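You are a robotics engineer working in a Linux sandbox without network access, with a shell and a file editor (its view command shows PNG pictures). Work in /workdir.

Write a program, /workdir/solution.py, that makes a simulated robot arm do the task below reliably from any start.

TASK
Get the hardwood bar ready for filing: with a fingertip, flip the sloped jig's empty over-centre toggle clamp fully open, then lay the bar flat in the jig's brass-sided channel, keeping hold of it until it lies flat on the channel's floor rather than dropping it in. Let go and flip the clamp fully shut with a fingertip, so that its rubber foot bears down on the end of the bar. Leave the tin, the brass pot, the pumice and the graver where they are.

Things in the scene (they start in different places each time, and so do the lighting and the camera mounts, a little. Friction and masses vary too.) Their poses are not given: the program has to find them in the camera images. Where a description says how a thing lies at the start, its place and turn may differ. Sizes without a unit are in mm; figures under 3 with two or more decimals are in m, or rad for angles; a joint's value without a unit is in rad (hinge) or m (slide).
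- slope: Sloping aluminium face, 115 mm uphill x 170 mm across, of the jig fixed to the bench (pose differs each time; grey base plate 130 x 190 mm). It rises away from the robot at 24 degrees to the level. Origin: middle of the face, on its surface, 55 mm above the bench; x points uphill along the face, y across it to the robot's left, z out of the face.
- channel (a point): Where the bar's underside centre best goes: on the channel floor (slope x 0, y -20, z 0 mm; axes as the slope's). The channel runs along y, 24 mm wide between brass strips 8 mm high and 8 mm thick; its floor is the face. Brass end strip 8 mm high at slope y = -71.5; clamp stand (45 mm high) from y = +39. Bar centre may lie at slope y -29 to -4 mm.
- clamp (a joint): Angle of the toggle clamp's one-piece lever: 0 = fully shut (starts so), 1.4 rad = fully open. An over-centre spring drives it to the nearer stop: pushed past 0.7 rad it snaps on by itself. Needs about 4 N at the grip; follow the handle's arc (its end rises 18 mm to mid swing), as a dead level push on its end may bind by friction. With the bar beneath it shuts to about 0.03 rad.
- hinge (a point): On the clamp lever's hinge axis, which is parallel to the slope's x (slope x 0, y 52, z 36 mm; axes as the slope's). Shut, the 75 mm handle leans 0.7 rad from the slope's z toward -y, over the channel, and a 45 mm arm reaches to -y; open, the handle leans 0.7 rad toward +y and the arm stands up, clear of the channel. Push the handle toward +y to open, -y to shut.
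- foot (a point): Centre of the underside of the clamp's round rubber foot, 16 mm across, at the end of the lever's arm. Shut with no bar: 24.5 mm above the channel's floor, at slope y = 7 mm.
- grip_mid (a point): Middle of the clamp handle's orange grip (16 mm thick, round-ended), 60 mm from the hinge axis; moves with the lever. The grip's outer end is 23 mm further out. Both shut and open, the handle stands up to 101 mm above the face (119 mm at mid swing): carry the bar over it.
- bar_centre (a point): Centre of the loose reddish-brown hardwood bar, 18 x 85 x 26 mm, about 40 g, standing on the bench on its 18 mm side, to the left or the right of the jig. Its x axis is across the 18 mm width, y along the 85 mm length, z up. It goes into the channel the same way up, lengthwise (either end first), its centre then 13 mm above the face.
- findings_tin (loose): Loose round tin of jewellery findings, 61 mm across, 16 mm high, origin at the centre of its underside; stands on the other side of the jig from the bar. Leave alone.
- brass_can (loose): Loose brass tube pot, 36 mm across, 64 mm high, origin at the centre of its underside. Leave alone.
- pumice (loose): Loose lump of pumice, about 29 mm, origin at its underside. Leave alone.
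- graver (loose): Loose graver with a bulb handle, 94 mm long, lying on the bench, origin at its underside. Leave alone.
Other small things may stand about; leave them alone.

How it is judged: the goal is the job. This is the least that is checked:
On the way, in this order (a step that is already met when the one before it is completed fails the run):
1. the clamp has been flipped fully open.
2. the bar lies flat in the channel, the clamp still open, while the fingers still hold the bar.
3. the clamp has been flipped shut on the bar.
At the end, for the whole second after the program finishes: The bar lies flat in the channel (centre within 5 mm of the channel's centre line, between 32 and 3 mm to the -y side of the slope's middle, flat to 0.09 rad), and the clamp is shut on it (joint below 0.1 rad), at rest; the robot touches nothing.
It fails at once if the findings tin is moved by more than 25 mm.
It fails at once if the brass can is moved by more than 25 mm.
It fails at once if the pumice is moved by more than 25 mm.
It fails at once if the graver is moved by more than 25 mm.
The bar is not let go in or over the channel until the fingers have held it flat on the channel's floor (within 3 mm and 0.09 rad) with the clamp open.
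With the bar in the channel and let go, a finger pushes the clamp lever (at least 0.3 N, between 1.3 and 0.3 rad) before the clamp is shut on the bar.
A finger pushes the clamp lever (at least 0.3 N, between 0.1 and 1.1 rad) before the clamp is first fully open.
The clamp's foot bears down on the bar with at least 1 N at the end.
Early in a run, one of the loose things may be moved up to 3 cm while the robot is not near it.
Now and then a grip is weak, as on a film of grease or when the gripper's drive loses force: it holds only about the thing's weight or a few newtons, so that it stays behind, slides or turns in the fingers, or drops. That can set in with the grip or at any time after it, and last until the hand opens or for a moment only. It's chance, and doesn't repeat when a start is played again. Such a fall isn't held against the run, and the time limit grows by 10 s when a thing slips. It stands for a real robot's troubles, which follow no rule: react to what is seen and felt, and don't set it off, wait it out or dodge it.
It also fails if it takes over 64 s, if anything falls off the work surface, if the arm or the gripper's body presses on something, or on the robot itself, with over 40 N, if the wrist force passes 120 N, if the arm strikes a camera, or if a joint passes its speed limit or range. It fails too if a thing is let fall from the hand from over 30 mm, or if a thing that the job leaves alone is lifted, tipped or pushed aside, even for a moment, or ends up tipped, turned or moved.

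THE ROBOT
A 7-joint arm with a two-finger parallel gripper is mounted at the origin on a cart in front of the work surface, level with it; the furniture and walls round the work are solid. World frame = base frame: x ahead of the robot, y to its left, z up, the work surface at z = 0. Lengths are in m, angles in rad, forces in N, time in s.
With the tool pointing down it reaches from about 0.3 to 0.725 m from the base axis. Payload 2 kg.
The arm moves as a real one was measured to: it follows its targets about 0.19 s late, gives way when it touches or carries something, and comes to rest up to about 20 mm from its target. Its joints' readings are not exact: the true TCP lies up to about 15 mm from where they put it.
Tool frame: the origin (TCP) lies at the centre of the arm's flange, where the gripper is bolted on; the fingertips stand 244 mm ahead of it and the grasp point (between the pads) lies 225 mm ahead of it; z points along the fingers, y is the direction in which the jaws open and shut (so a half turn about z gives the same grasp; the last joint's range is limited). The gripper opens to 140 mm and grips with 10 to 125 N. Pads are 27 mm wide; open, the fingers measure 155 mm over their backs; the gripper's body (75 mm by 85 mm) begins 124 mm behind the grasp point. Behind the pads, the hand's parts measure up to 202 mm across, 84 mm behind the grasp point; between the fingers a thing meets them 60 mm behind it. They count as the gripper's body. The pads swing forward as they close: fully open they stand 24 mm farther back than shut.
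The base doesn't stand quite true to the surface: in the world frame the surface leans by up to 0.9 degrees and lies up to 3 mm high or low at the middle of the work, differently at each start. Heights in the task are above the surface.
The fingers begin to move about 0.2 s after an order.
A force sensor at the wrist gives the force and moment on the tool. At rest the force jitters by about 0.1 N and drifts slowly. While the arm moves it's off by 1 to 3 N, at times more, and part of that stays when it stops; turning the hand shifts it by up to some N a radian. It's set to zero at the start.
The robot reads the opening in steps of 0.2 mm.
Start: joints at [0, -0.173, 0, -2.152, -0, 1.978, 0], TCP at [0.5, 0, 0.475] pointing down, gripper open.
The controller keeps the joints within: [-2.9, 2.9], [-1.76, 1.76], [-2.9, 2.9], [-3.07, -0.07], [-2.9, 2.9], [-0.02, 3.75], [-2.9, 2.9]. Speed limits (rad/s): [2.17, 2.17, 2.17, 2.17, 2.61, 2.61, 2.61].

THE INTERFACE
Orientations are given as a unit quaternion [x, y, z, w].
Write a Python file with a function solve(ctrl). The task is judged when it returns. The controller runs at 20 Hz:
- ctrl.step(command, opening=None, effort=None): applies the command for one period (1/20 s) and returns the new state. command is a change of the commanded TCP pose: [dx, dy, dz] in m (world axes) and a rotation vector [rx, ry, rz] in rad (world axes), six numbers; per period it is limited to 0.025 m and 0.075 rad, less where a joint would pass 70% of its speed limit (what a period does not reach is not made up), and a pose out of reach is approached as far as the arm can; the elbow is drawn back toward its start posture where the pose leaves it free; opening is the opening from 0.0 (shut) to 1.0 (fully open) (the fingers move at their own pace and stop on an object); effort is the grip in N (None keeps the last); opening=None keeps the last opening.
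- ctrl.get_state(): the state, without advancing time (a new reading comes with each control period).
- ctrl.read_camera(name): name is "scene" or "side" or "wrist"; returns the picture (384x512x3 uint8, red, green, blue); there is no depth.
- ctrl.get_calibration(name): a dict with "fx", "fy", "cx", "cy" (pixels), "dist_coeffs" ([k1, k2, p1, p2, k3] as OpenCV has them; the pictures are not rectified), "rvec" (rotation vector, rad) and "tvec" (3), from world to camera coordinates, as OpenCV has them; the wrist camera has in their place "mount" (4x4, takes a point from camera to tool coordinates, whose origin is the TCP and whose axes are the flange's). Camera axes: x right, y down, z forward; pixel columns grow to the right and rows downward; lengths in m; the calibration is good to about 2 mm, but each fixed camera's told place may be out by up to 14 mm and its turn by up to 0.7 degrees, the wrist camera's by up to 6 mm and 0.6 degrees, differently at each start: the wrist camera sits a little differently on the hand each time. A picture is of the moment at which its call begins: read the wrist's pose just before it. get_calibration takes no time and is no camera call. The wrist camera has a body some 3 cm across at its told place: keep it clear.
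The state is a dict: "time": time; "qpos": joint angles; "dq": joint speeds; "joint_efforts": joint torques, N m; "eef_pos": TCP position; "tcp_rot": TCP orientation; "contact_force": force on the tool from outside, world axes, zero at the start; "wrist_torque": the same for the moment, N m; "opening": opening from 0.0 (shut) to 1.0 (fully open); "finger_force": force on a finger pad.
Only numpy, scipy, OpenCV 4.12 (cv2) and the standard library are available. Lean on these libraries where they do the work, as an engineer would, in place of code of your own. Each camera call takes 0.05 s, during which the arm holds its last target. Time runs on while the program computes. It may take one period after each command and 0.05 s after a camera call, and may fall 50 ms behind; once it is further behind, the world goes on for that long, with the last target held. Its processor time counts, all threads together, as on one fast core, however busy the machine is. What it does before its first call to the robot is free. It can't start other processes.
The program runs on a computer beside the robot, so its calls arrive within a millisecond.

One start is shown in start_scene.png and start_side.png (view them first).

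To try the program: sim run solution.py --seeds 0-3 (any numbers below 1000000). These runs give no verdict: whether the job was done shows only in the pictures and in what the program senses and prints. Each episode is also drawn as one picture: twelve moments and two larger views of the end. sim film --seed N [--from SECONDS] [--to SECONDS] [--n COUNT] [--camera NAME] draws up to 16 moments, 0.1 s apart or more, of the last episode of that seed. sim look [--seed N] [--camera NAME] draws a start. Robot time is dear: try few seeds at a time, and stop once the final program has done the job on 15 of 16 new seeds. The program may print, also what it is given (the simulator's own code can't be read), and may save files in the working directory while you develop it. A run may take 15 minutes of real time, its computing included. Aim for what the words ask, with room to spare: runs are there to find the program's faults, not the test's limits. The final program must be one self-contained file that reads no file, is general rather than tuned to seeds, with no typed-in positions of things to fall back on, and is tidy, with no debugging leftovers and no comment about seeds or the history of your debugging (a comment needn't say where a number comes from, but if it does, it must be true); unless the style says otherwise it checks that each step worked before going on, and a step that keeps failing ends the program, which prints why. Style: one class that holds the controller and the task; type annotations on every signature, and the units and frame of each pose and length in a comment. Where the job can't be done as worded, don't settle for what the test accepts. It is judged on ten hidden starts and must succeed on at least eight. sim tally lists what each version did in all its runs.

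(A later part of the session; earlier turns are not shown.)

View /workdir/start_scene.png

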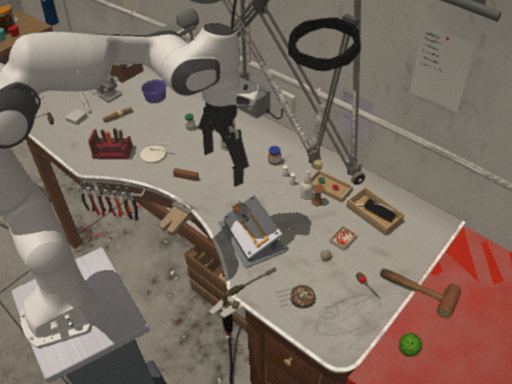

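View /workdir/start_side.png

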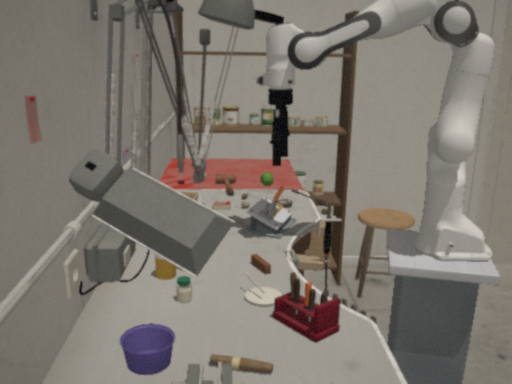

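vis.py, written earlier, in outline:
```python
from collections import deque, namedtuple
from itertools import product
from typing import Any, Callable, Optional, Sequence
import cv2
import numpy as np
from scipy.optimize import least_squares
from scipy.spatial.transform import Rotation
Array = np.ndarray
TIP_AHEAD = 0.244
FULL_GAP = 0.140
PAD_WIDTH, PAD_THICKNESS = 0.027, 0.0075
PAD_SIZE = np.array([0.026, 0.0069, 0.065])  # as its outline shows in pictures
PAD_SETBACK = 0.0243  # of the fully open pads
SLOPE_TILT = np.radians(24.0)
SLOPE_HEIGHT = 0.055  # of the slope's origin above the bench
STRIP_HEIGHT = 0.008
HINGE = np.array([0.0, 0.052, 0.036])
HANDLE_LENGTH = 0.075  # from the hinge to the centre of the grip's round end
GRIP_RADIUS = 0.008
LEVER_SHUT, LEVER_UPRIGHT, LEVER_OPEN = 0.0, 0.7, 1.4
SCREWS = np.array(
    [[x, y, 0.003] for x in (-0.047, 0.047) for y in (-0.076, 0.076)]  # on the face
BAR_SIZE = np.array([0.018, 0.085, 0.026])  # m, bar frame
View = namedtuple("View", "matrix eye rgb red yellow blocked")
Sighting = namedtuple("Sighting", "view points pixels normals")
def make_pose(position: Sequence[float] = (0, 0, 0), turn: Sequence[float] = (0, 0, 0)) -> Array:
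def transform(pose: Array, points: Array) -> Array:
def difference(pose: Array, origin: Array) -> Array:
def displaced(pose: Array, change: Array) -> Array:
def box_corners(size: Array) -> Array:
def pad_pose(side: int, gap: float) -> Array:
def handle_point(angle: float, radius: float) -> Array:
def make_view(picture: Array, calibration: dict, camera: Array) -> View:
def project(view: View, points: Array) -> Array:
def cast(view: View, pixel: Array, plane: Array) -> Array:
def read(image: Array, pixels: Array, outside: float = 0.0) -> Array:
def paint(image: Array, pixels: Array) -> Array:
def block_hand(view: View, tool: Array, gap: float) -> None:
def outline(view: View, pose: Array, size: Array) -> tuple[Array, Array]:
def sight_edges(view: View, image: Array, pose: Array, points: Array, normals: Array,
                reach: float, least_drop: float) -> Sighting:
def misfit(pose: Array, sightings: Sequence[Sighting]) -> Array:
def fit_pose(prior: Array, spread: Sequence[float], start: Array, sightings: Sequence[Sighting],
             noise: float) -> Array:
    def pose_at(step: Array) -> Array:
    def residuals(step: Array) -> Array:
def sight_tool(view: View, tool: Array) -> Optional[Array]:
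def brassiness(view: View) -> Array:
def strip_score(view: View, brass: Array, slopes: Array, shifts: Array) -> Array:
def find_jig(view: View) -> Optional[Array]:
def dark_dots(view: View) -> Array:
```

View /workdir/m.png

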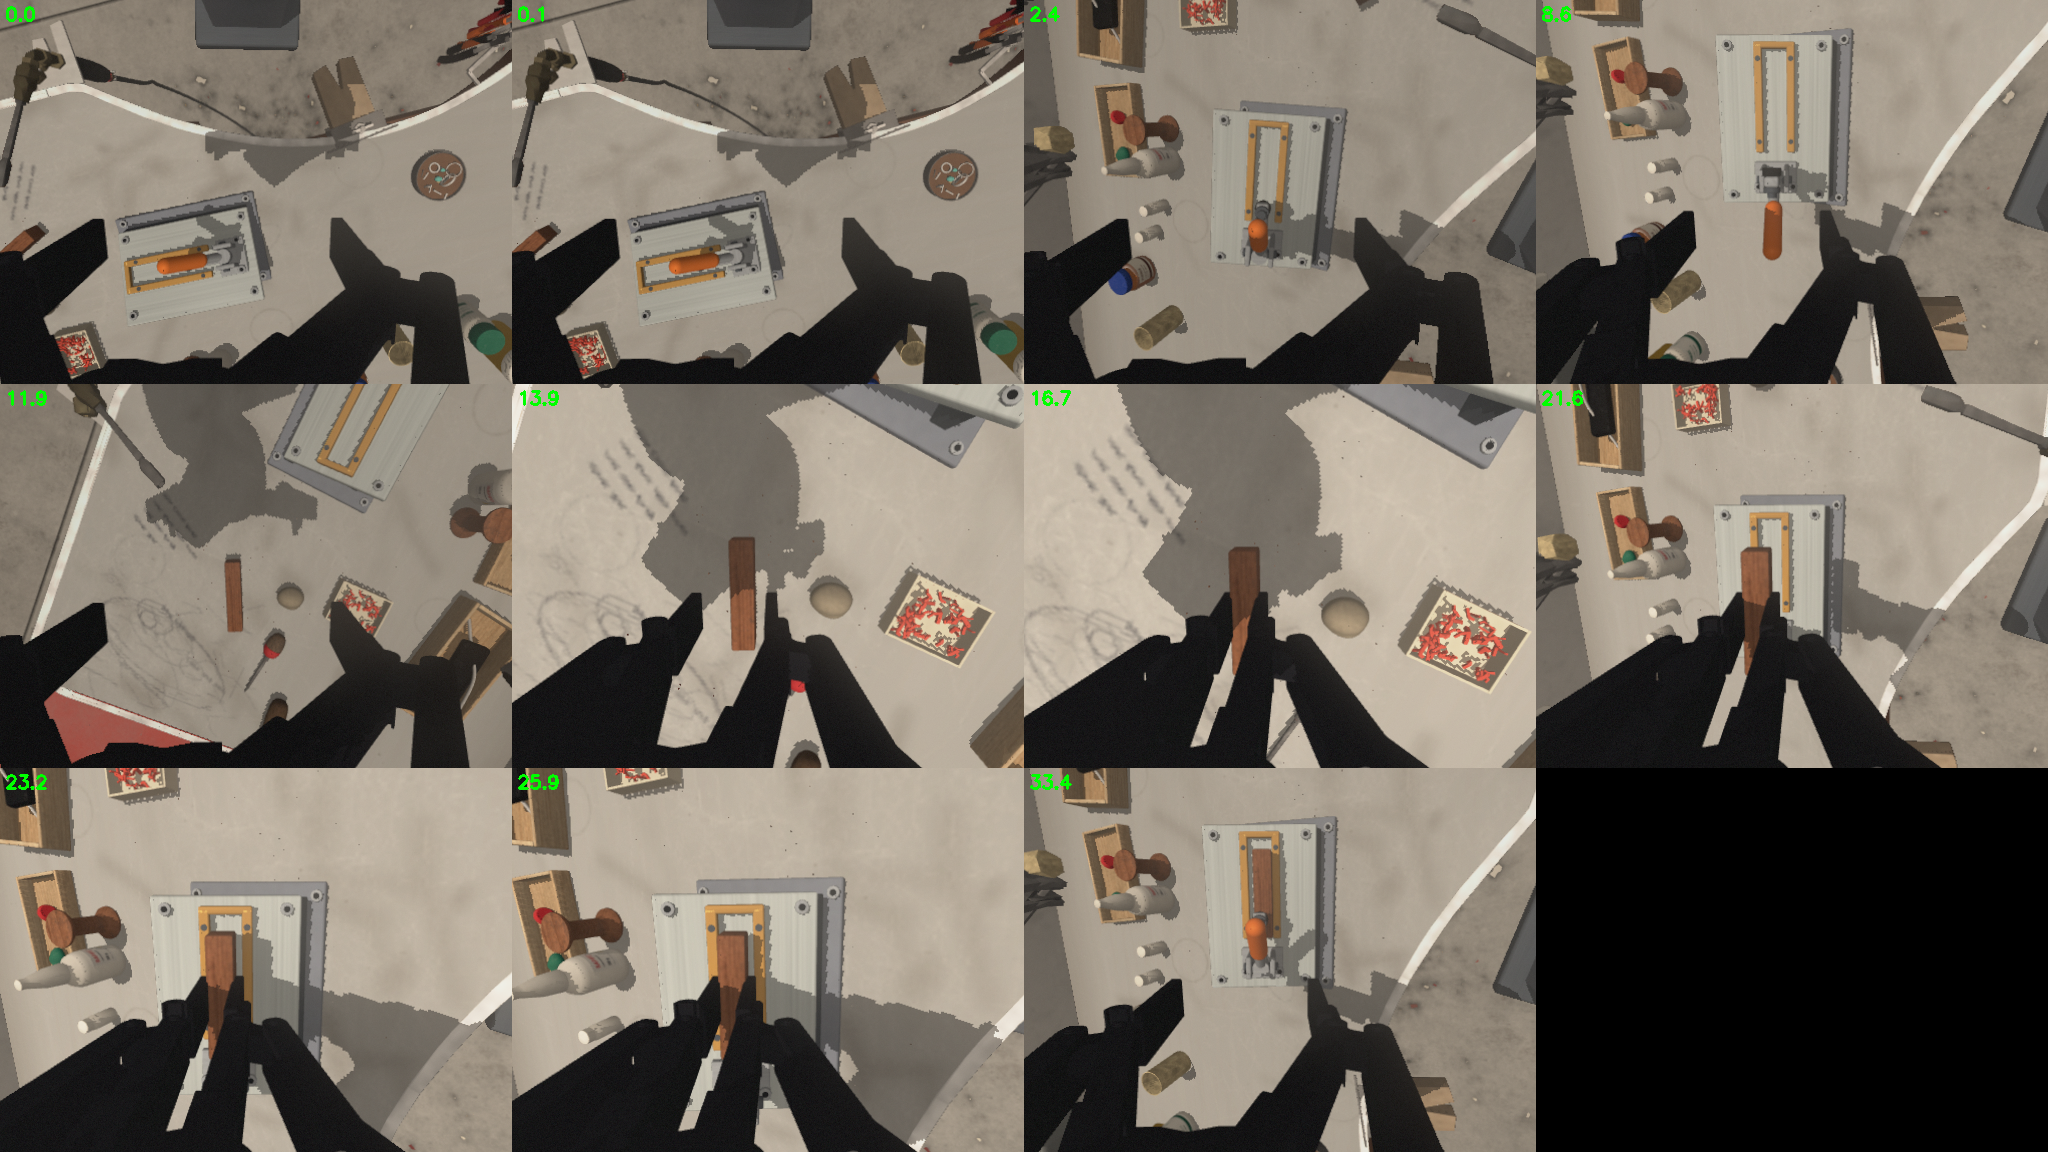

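```bash
cd /workdir; cat > ident.py <<'E'
import sys,pickle
from vis import *
np.set_printoptions(precision=4,suppress=True,linewidth=170)
DH=[(0,.333,0),(0,0,-np.pi/2),(0,.316,np.pi/2),(.0825,0,np.pi/2),(-.0825,.384,-np.pi/2),(0,0,np.pi/2),(.088,.107,np.pi/2)]
def fk(q):
    T=np.eye(4);A=[];O=[]
    for (a,d,al),x in zip(DH,q):
        T=T@make_pose((a,0,0),(al,0,0))@make_pose((0,0,d),(0,0,x));A.append(T[:3,2]);O.append(T[:3,3])
    A=np.array(A);return T,np.r_[np.cross(A,T[:3,3]-np.array(O)).T,A.T]
def tool(s): return make_pose(s['eef_pos'],Rotation.from_quat(s['tcp_rot']).as_rotvec())
Q0=np.array([0,-.173,0,-2.152,0,1.978,0])
def targets(log,k):
    q=Q0.copy();T=fk(q)[0];out=[]
    for l in log:
        T=displaced(T,np.array(l[4][0]))
        for it in range(3):
            F,J=fk(q);Ji=np.linalg.pinv(J);q=q+Ji@difference(T,F)+(k*(np.eye(7)-Ji@J)@(Q0-q) if it==0 else 0)
        out.append(q)
    return np.array(out)
if __name__=='__main__':
    cal,log,pics=pickle.load(open('d/r_6404.pkl','rb'))
    print(difference(fk(log[300][0]['qpos'])[0],tool(log[300][0])))
    q=np.array([l[0]['qpos'] for l in log]);t=np.array([l[0]['time'] for l in log])
    for k in (0,.01,.02,.05,.1,.2,.4,1):
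        qt=targets(log,k);print(k,(qt[:-4]-q[4:]).std(0))
    k=min((0,.01,.02,.05,.1,.2,.4,1),key=lambda k:(targets(log,k)[:-4]-q[4:]).std());qt=targets(log,k)
    im=np.full((1400,1900,3),255,np.uint8)
    for j in range(7):
        e=qt[:-3,j]-q[3:,j];v=np.gradient(q[3:,j],.05);y=100+200*j;x=t[3:]*55
        cv2.line(im,(0,y),(1900,y),(180,180,180))
        for d,c in((e*2000,(0,0,255)),(np.tanh(v/.05)*60,(255,0,0))): cv2.polylines(im,[np.c_[x,y-d].astype(np.int32)],0,c,1,16)
    cv2.imwrite('m.png',im)
E
python3 ident.py
```

View /workdir/m.png

```text
[-0. -0. -0. -0.  0.  0.]
0 [0.0894 0.0317 0.0956 0.028  0.1367 0.0238 0.0906]
0.01 [0.072  0.0287 0.0758 0.0273 0.1039 0.0225 0.0711]
0.02 [0.091  0.0279 0.092  0.0272 0.1047 0.0228 0.0722]
0.05 [0.148  0.028  0.15   0.027  0.1222 0.024  0.0851]
0.1 [0.1841 0.0295 0.1872 0.027  0.1381 0.0246 0.0968]
0.2 [0.2047 0.032  0.2084 0.027  0.1492 0.0248 0.105 ]
0.4 [0.214  0.034  0.2178 0.0271 0.1549 0.0248 0.1091]
1 [0.218  0.0355 0.2219 0.0271 0.1577 0.0246 0.1111]
```

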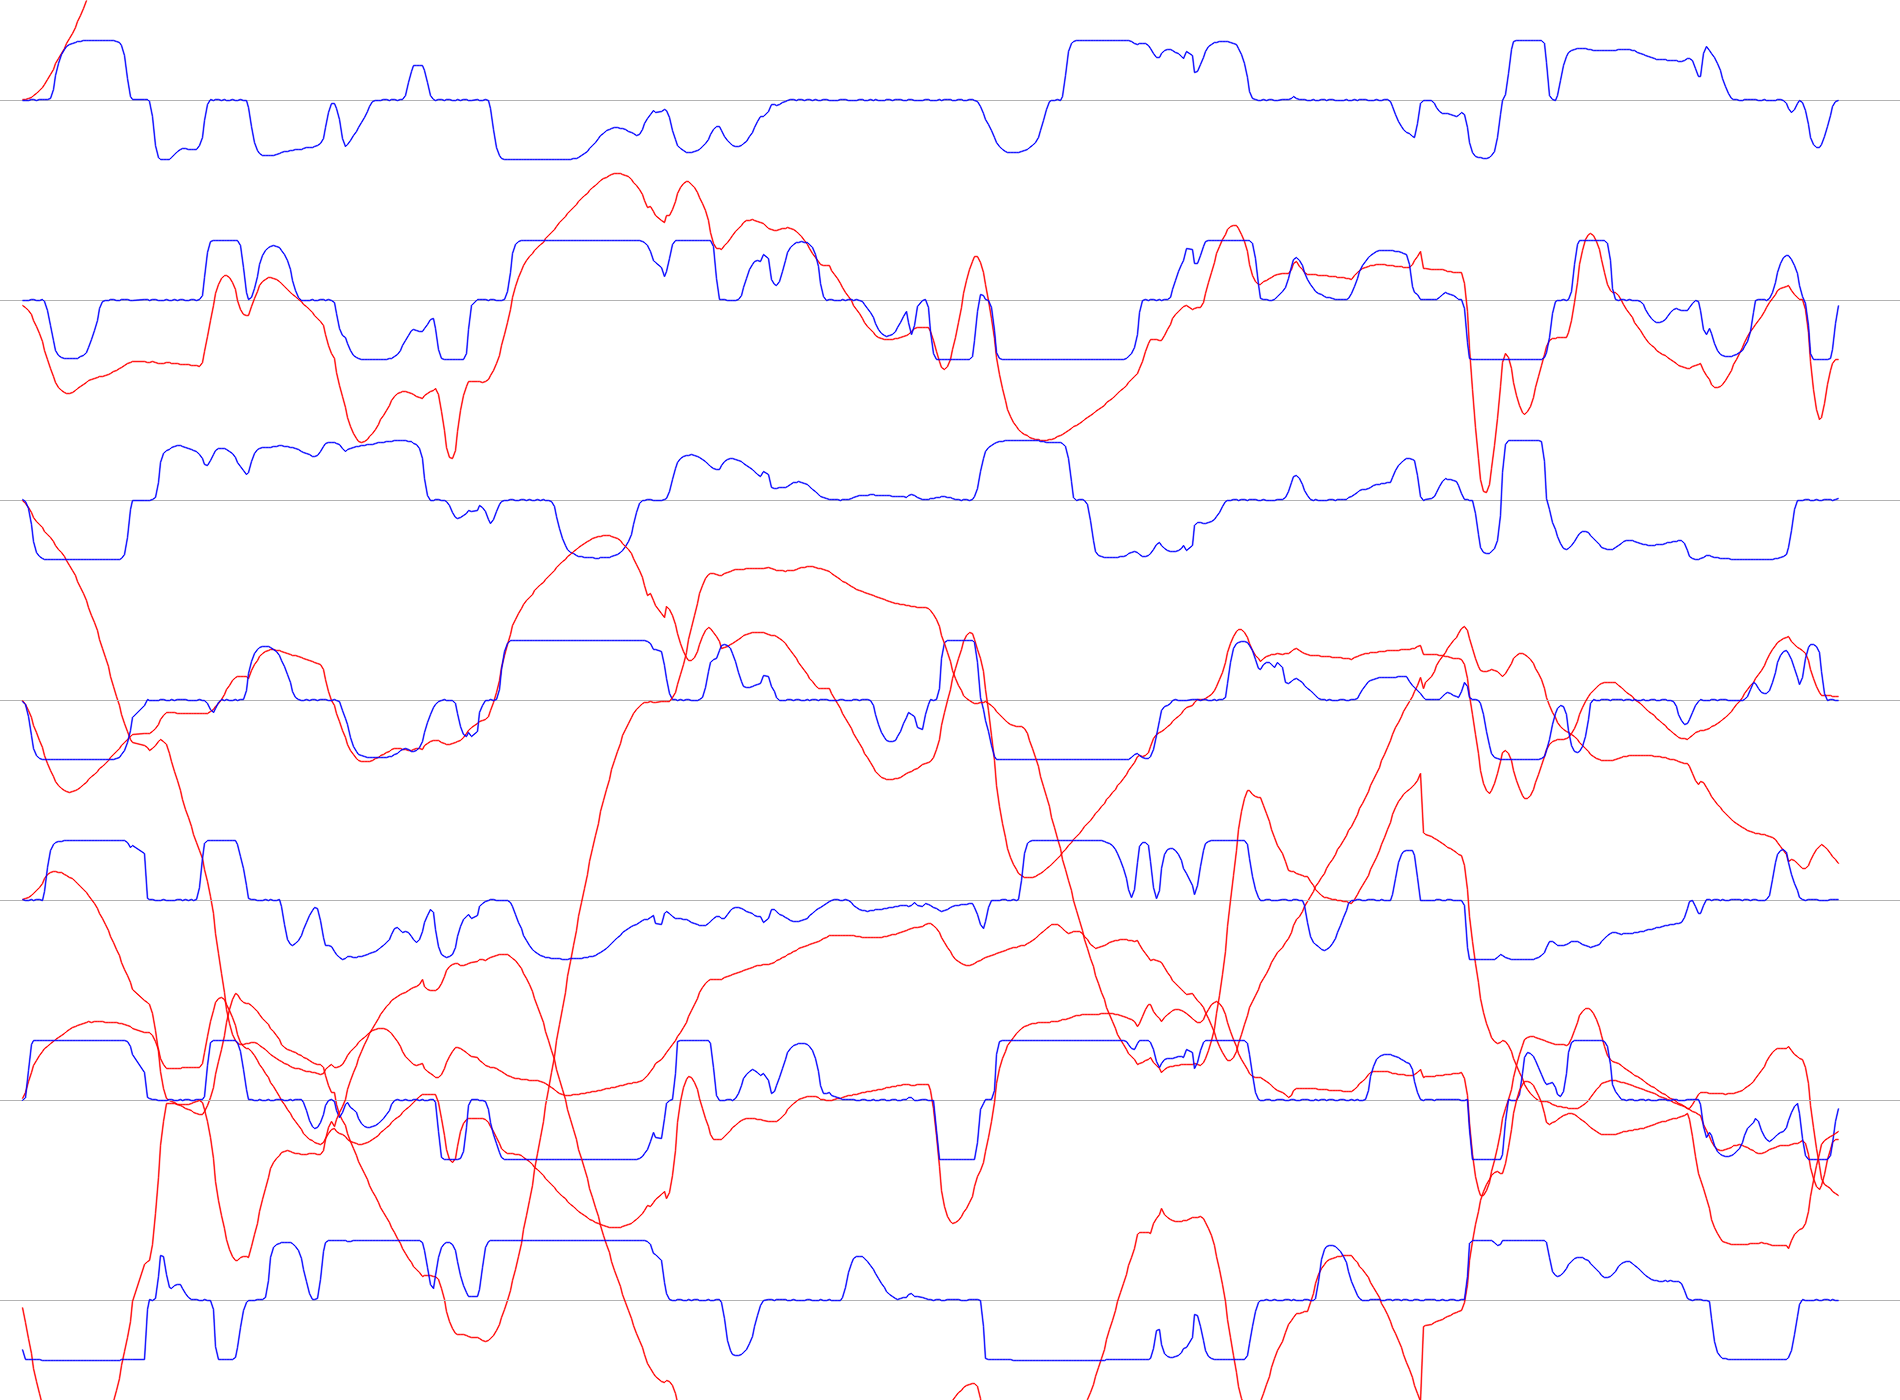

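```bash
cd /workdir; cat > ident2.py <<'E'
from ident import *
cal,log,pics=pickle.load(open('d/r_6404.pkl','rb'))
T=tool(pics[0][1]);U=[];X=[];TP=make_pose((0,0,.244));t=[]
for l in log:
    T=displaced(T,np.array(l[4][0]));U.append((T@TP)[:3,3]);X.append((tool(l[0])@TP)[:3,3]);t.append(l[0]['time'])
U=np.array(U);X=np.array(X);t=np.array(t)
def sim(p,u,t,x0):
    w,z,d,f=p;h=.005;ts=np.arange(t[0]-.05,t[-1],h);ui=np.interp(ts-d,t-.05,u);x=x0;v=0;o=[]
    for a in ui:
        v+=h*(w*w*(a-x)-2*z*w*v); v=np.sign(v)*max(abs(v)-h*w*w*f,0);x+=h*v;o.append(x)
    return np.interp(t,ts+h,o)
P=[]
for ax in range(3):
    r=least_squares(lambda p:sim(p,U[:,ax],t,X[0,ax])-X[:,ax],[9,.7,.03,.003],x_scale=[1,.1,.01,.001],loss='soft_l1',f_scale=.002,diff_step=1e-2);print(r.x,r.fun.std());P.append(r.x)
for p in P:
  w,z,d,f=p
  for kp,ki,kd in[(0,.14,0),(.6,.15,0),(1,.2,0),(1,.2,1),(1,.2,2),(1.5,.25,3),(2,.3,4)]:
    x=.005;v=0;I=0;us=[0]*200;o=[];e0=-x
    for k in range(60):
        e=-x;I+=ki*e;u=kp*e+I+kd*(e-e0);e0=e
        for j in range(10):
            us.append(u);a=us[-1-int(max(d+.025,0)/.005)]+.005;v+=.005*(w*w*(a-x)-2*z*w*v);x+=.005*v
        o.append(x*1e3)
    print(kp,ki,kd,np.round(o[2:40:3],1))
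E
python3 ident2.py
```

```text
[ 2.6846  0.4124 -0.2292  0.0098] 0.003936569050062522
[12.8392  0.7359  0.1628  0.0004] 0.0035890412684435598
[8.4094 0.4519 0.1327 0.0008] 0.002190323949797318
0 0.14 0 [ 4.9  4.5  3.7  2.4  0.9 -0.8 -2.3 -3.4 -3.9 -3.7 -2.7 -1.2  0.6]
0.6 0.15 0 [ 4.7  3.8  2.3  0.7 -0.9 -2.  -2.5 -2.3 -1.4 -0.2  1.1  2.1  2.6]
1 0.2 0 [ 4.5  3.1  1.2 -0.9 -2.4 -3.  -2.5 -1.2  0.6  2.2  3.1  3.1  2.2]
1 0.2 1 [ 4.5  3.2  1.3 -0.6 -2.1 -2.7 -2.4 -1.3  0.2  1.6  2.4  2.5  1.9]
1 0.2 2 [ 4.5  3.2  1.4 -0.4 -1.8 -2.4 -2.2 -1.4 -0.2  1.   1.8  2.   1.7]
1.5 0.25 3 [ 4.3  2.6  0.4 -1.4 -2.4 -2.3 -1.4 -0.1  1.1  1.8  1.8  1.2  0.2]
2 0.3 4 [ 4.1  2.  -0.4 -2.1 -2.5 -1.8 -0.4  0.9  1.7  1.6  1.   0.  -0.7]
0 0.14 0 [ 5.   4.4  2.6  0.5 -1.  -1.6 -1.5 -0.9 -0.3  0.2  0.5  0.5  0.3]
0.6 0.15 0 [ 5.   2.8 -0.5 -1.5 -0.1  1.3  1.1  0.  -0.7 -0.4  0.3  0.4  0.1]
1 0.2 0 [ 5.   1.5 -3.3 -3.   2.2  5.   1.1 -4.3 -3.9  2.2  5.5  1.3 -5. ]
1 0.2 1 [ 5.   1.5 -3.3 -1.6  3.3  2.7 -2.5 -3.2  1.8  3.7 -1.  -3.9  0.1]
1 0.2 2 [ 5.   1.5 -3.2 -0.3  4.2 -0.3 -5.1  1.   6.  -2.2 -7.   3.7  7.9]
1.5 0.25 3 [  5.    0.   -6.3   2.5  11.4  -7.8 -19.7  20.4  32.  -48.2 -48.3 106.   63.6]
2 0.3 4 [   5.    -1.5   -9.3    7.8   21.1  -28.5  -44.4   93.    81.4 -279.1 -109.3  782.2  -10.7]
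0 0.14 0 [ 5.   4.4  2.5  0.2 -1.5 -2.  -1.4 -0.3  0.6  0.9  0.8  0.3 -0.2]
0.6 0.15 0 [ 5.   2.9 -0.8 -2.4 -0.6  2.3  2.9  0.6 -2.1 -2.2  0.1  2.3  1.9]
1 0.2 0 [  5.    1.7  -3.7  -4.4   1.7   7.7   4.8  -5.7 -10.9  -1.9  12.7  13.6  -4.8]
1 0.2 1 [  5.    1.7  -3.5  -3.1   3.1   6.   -0.2  -7.3  -3.7   7.    8.5  -3.8 -12.6]
1 0.2 2 [  5.    1.7  -3.3  -1.9   4.3   3.7  -4.6  -5.8   4.6   8.6  -3.9 -12.1   2.1]
1.5 0.25 3 [  5.    0.3  -6.3  -0.   12.1   1.  -22.8  -3.8  42.7  10.5 -79.7 -26.2 148.4]
2 0.3 4 [   5.    -1.1   -8.9    4.3   22.2  -12.2  -55.1   33.8  136.3  -93.2 -336.7  254.4  830.2]
```

```bash
cd /workdir; cat > t5.py <<'E'
from ident import *
cal,log,pics=pickle.load(open('d/r_6404.pkl','rb'))
W=[p for p in pics if p[0]=='wrist'];out=[]
for i in (3,5,6,9):
    n,s,im,M,J,H=W[i];T=tool(s);v=make_view(im,cal['wrist'],T@M);block_hand(v,T,s['opening']*.14)
    o=np.clip(255*(v.rgb[:,:,::-1]/255)**.6,0,255);o[v.blocked>0,0]+=60
    o=cv2.resize(np.clip(o,0,255).astype(np.uint8)[100:384,110:380],None,fx=3.4,fy=3.4,interpolation=cv2.INTER_CUBIC)
    z=lambda p:tuple(((p-[110,100]+.5)*3.4-.5).astype(int))
    if i>5:
        a,b=refine_bar([v],T@make_pose((0,0,.244))@H,(.001,.004,.003,.1,.005,.01));p,n=outline(v,b,BAR_SIZE)
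        for q in project(v,transform(b,p)): cv2.circle(o,z(q),2,(0,255,0))
        for q in sight_edges(v,woodiness(v),b,p,n,2,.2).pixels: cv2.circle(o,z(q),2,(0,0,255),-1)
    for q in project(v,transform(J,SCREWS)): cv2.circle(o,z(q),8,(0,255,255))
    out.append(o)
cv2.imwrite('m.png',np.vstack([np.hstack(out[:2]),np.hstack(out[2:])]))
E
python3 t5.py
```

View /workdir/m.png

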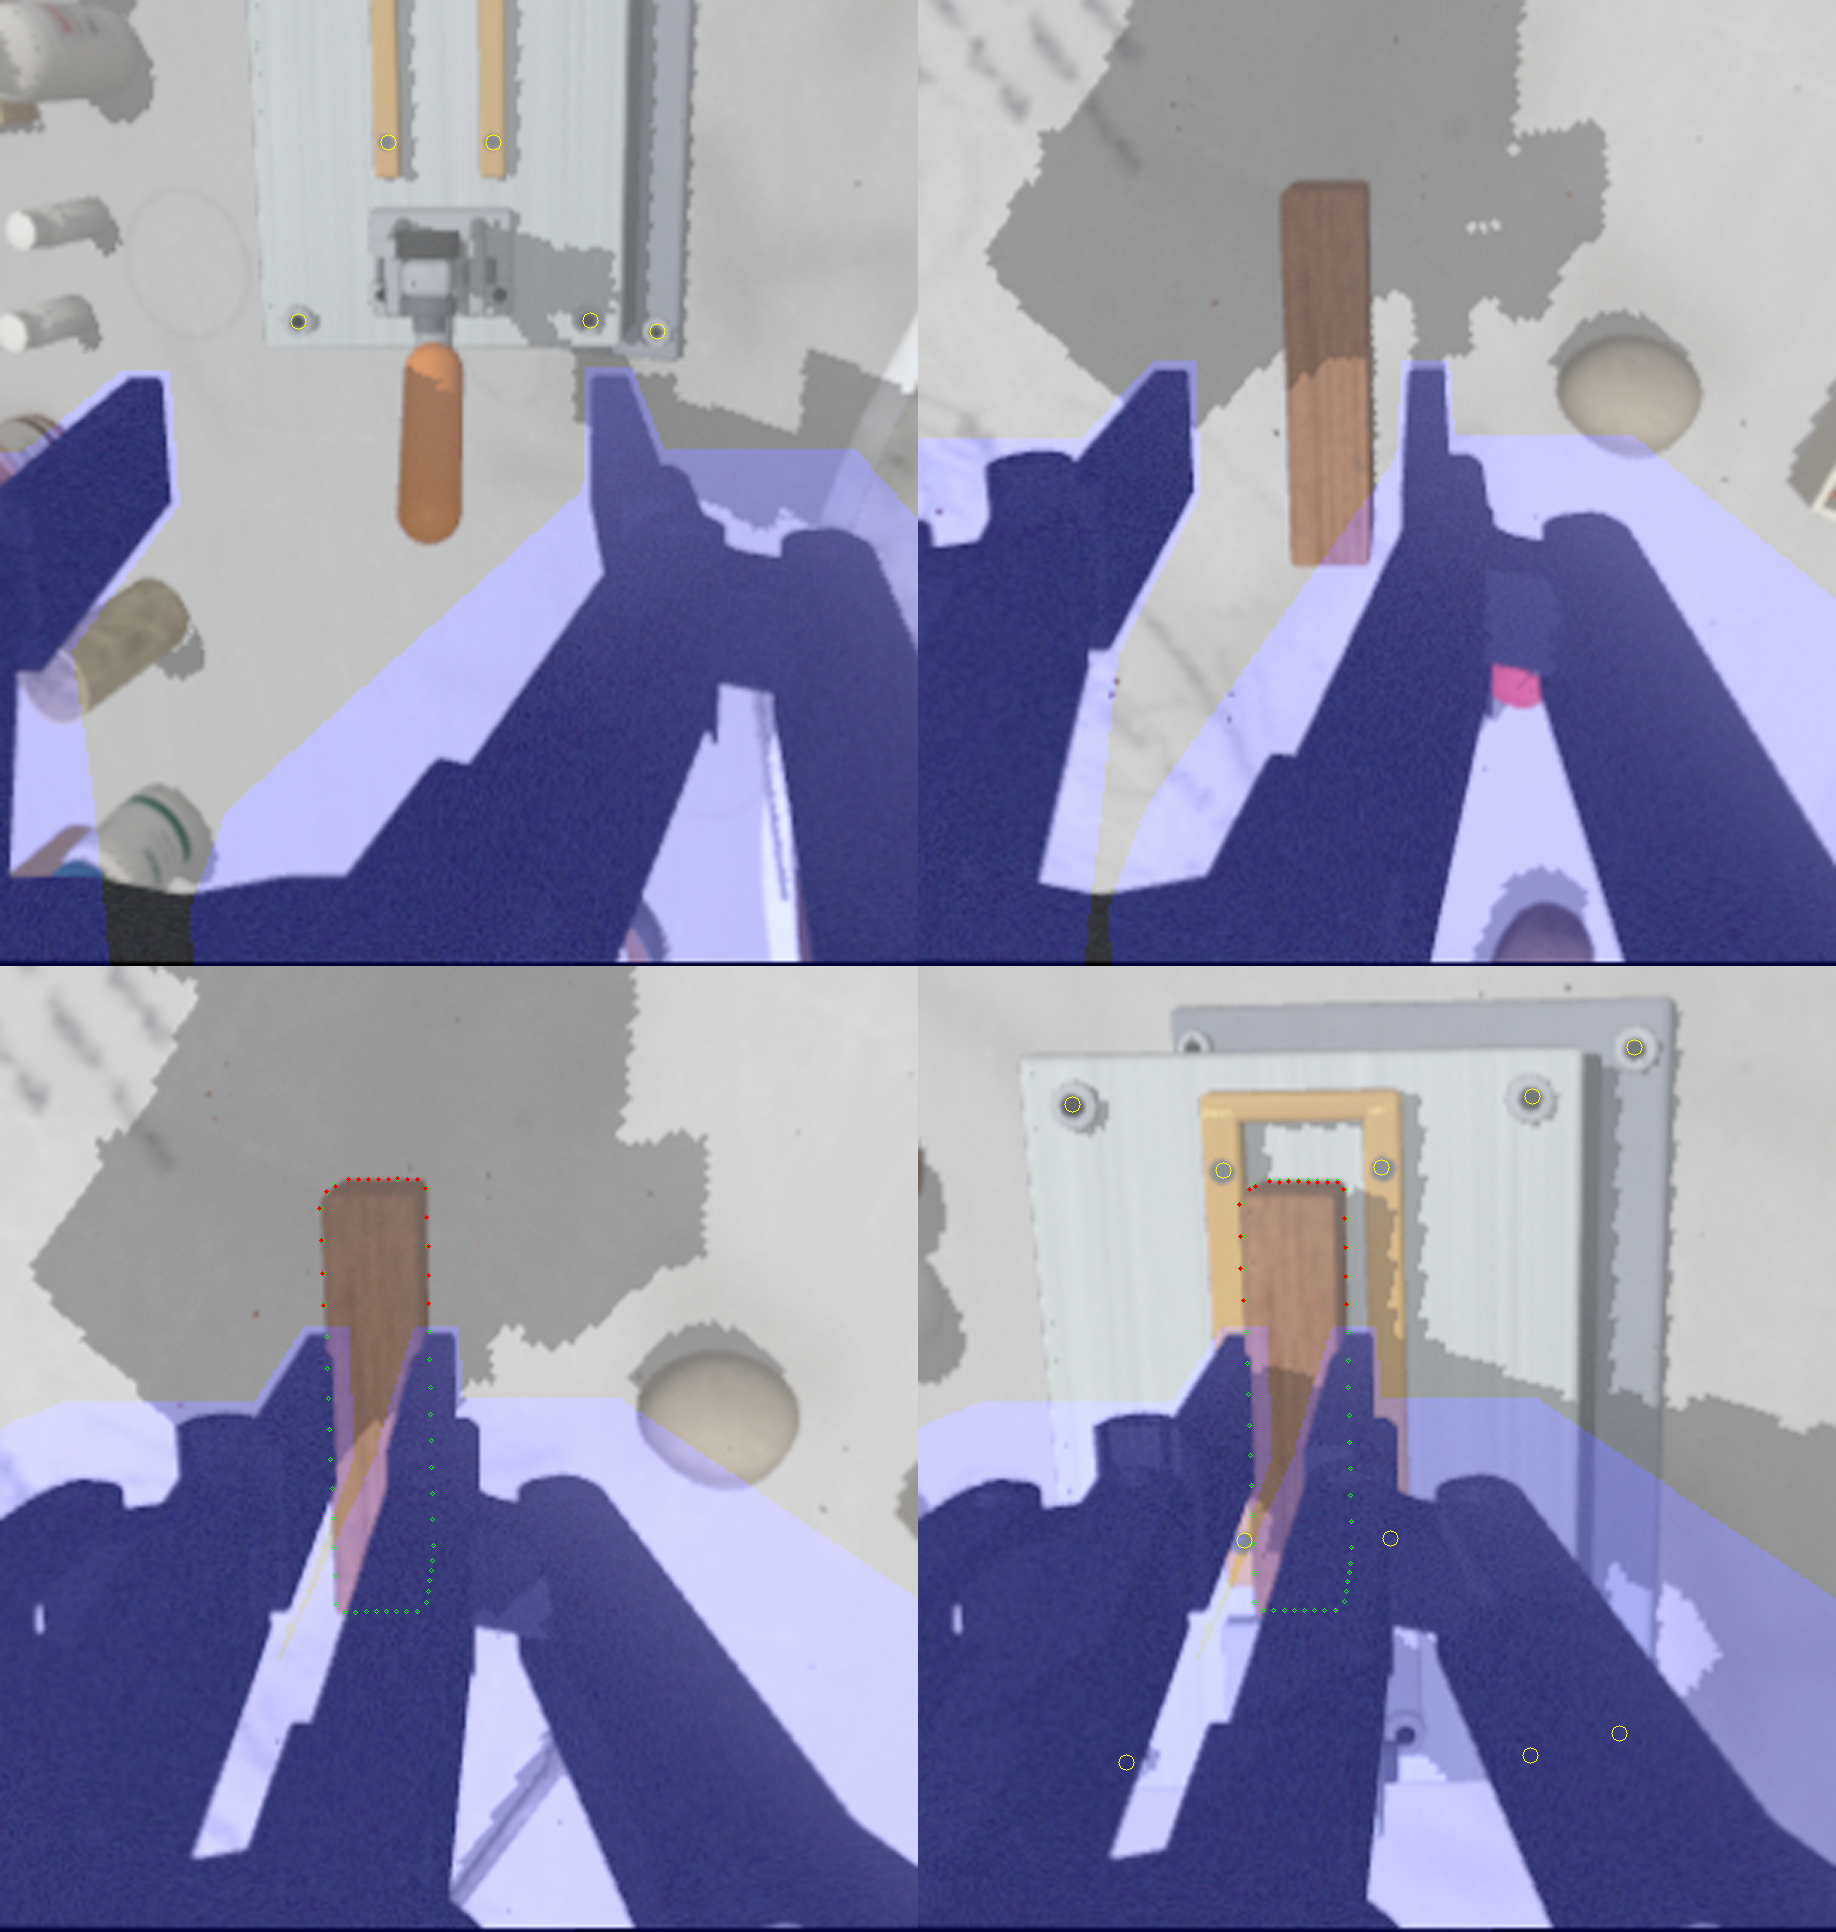

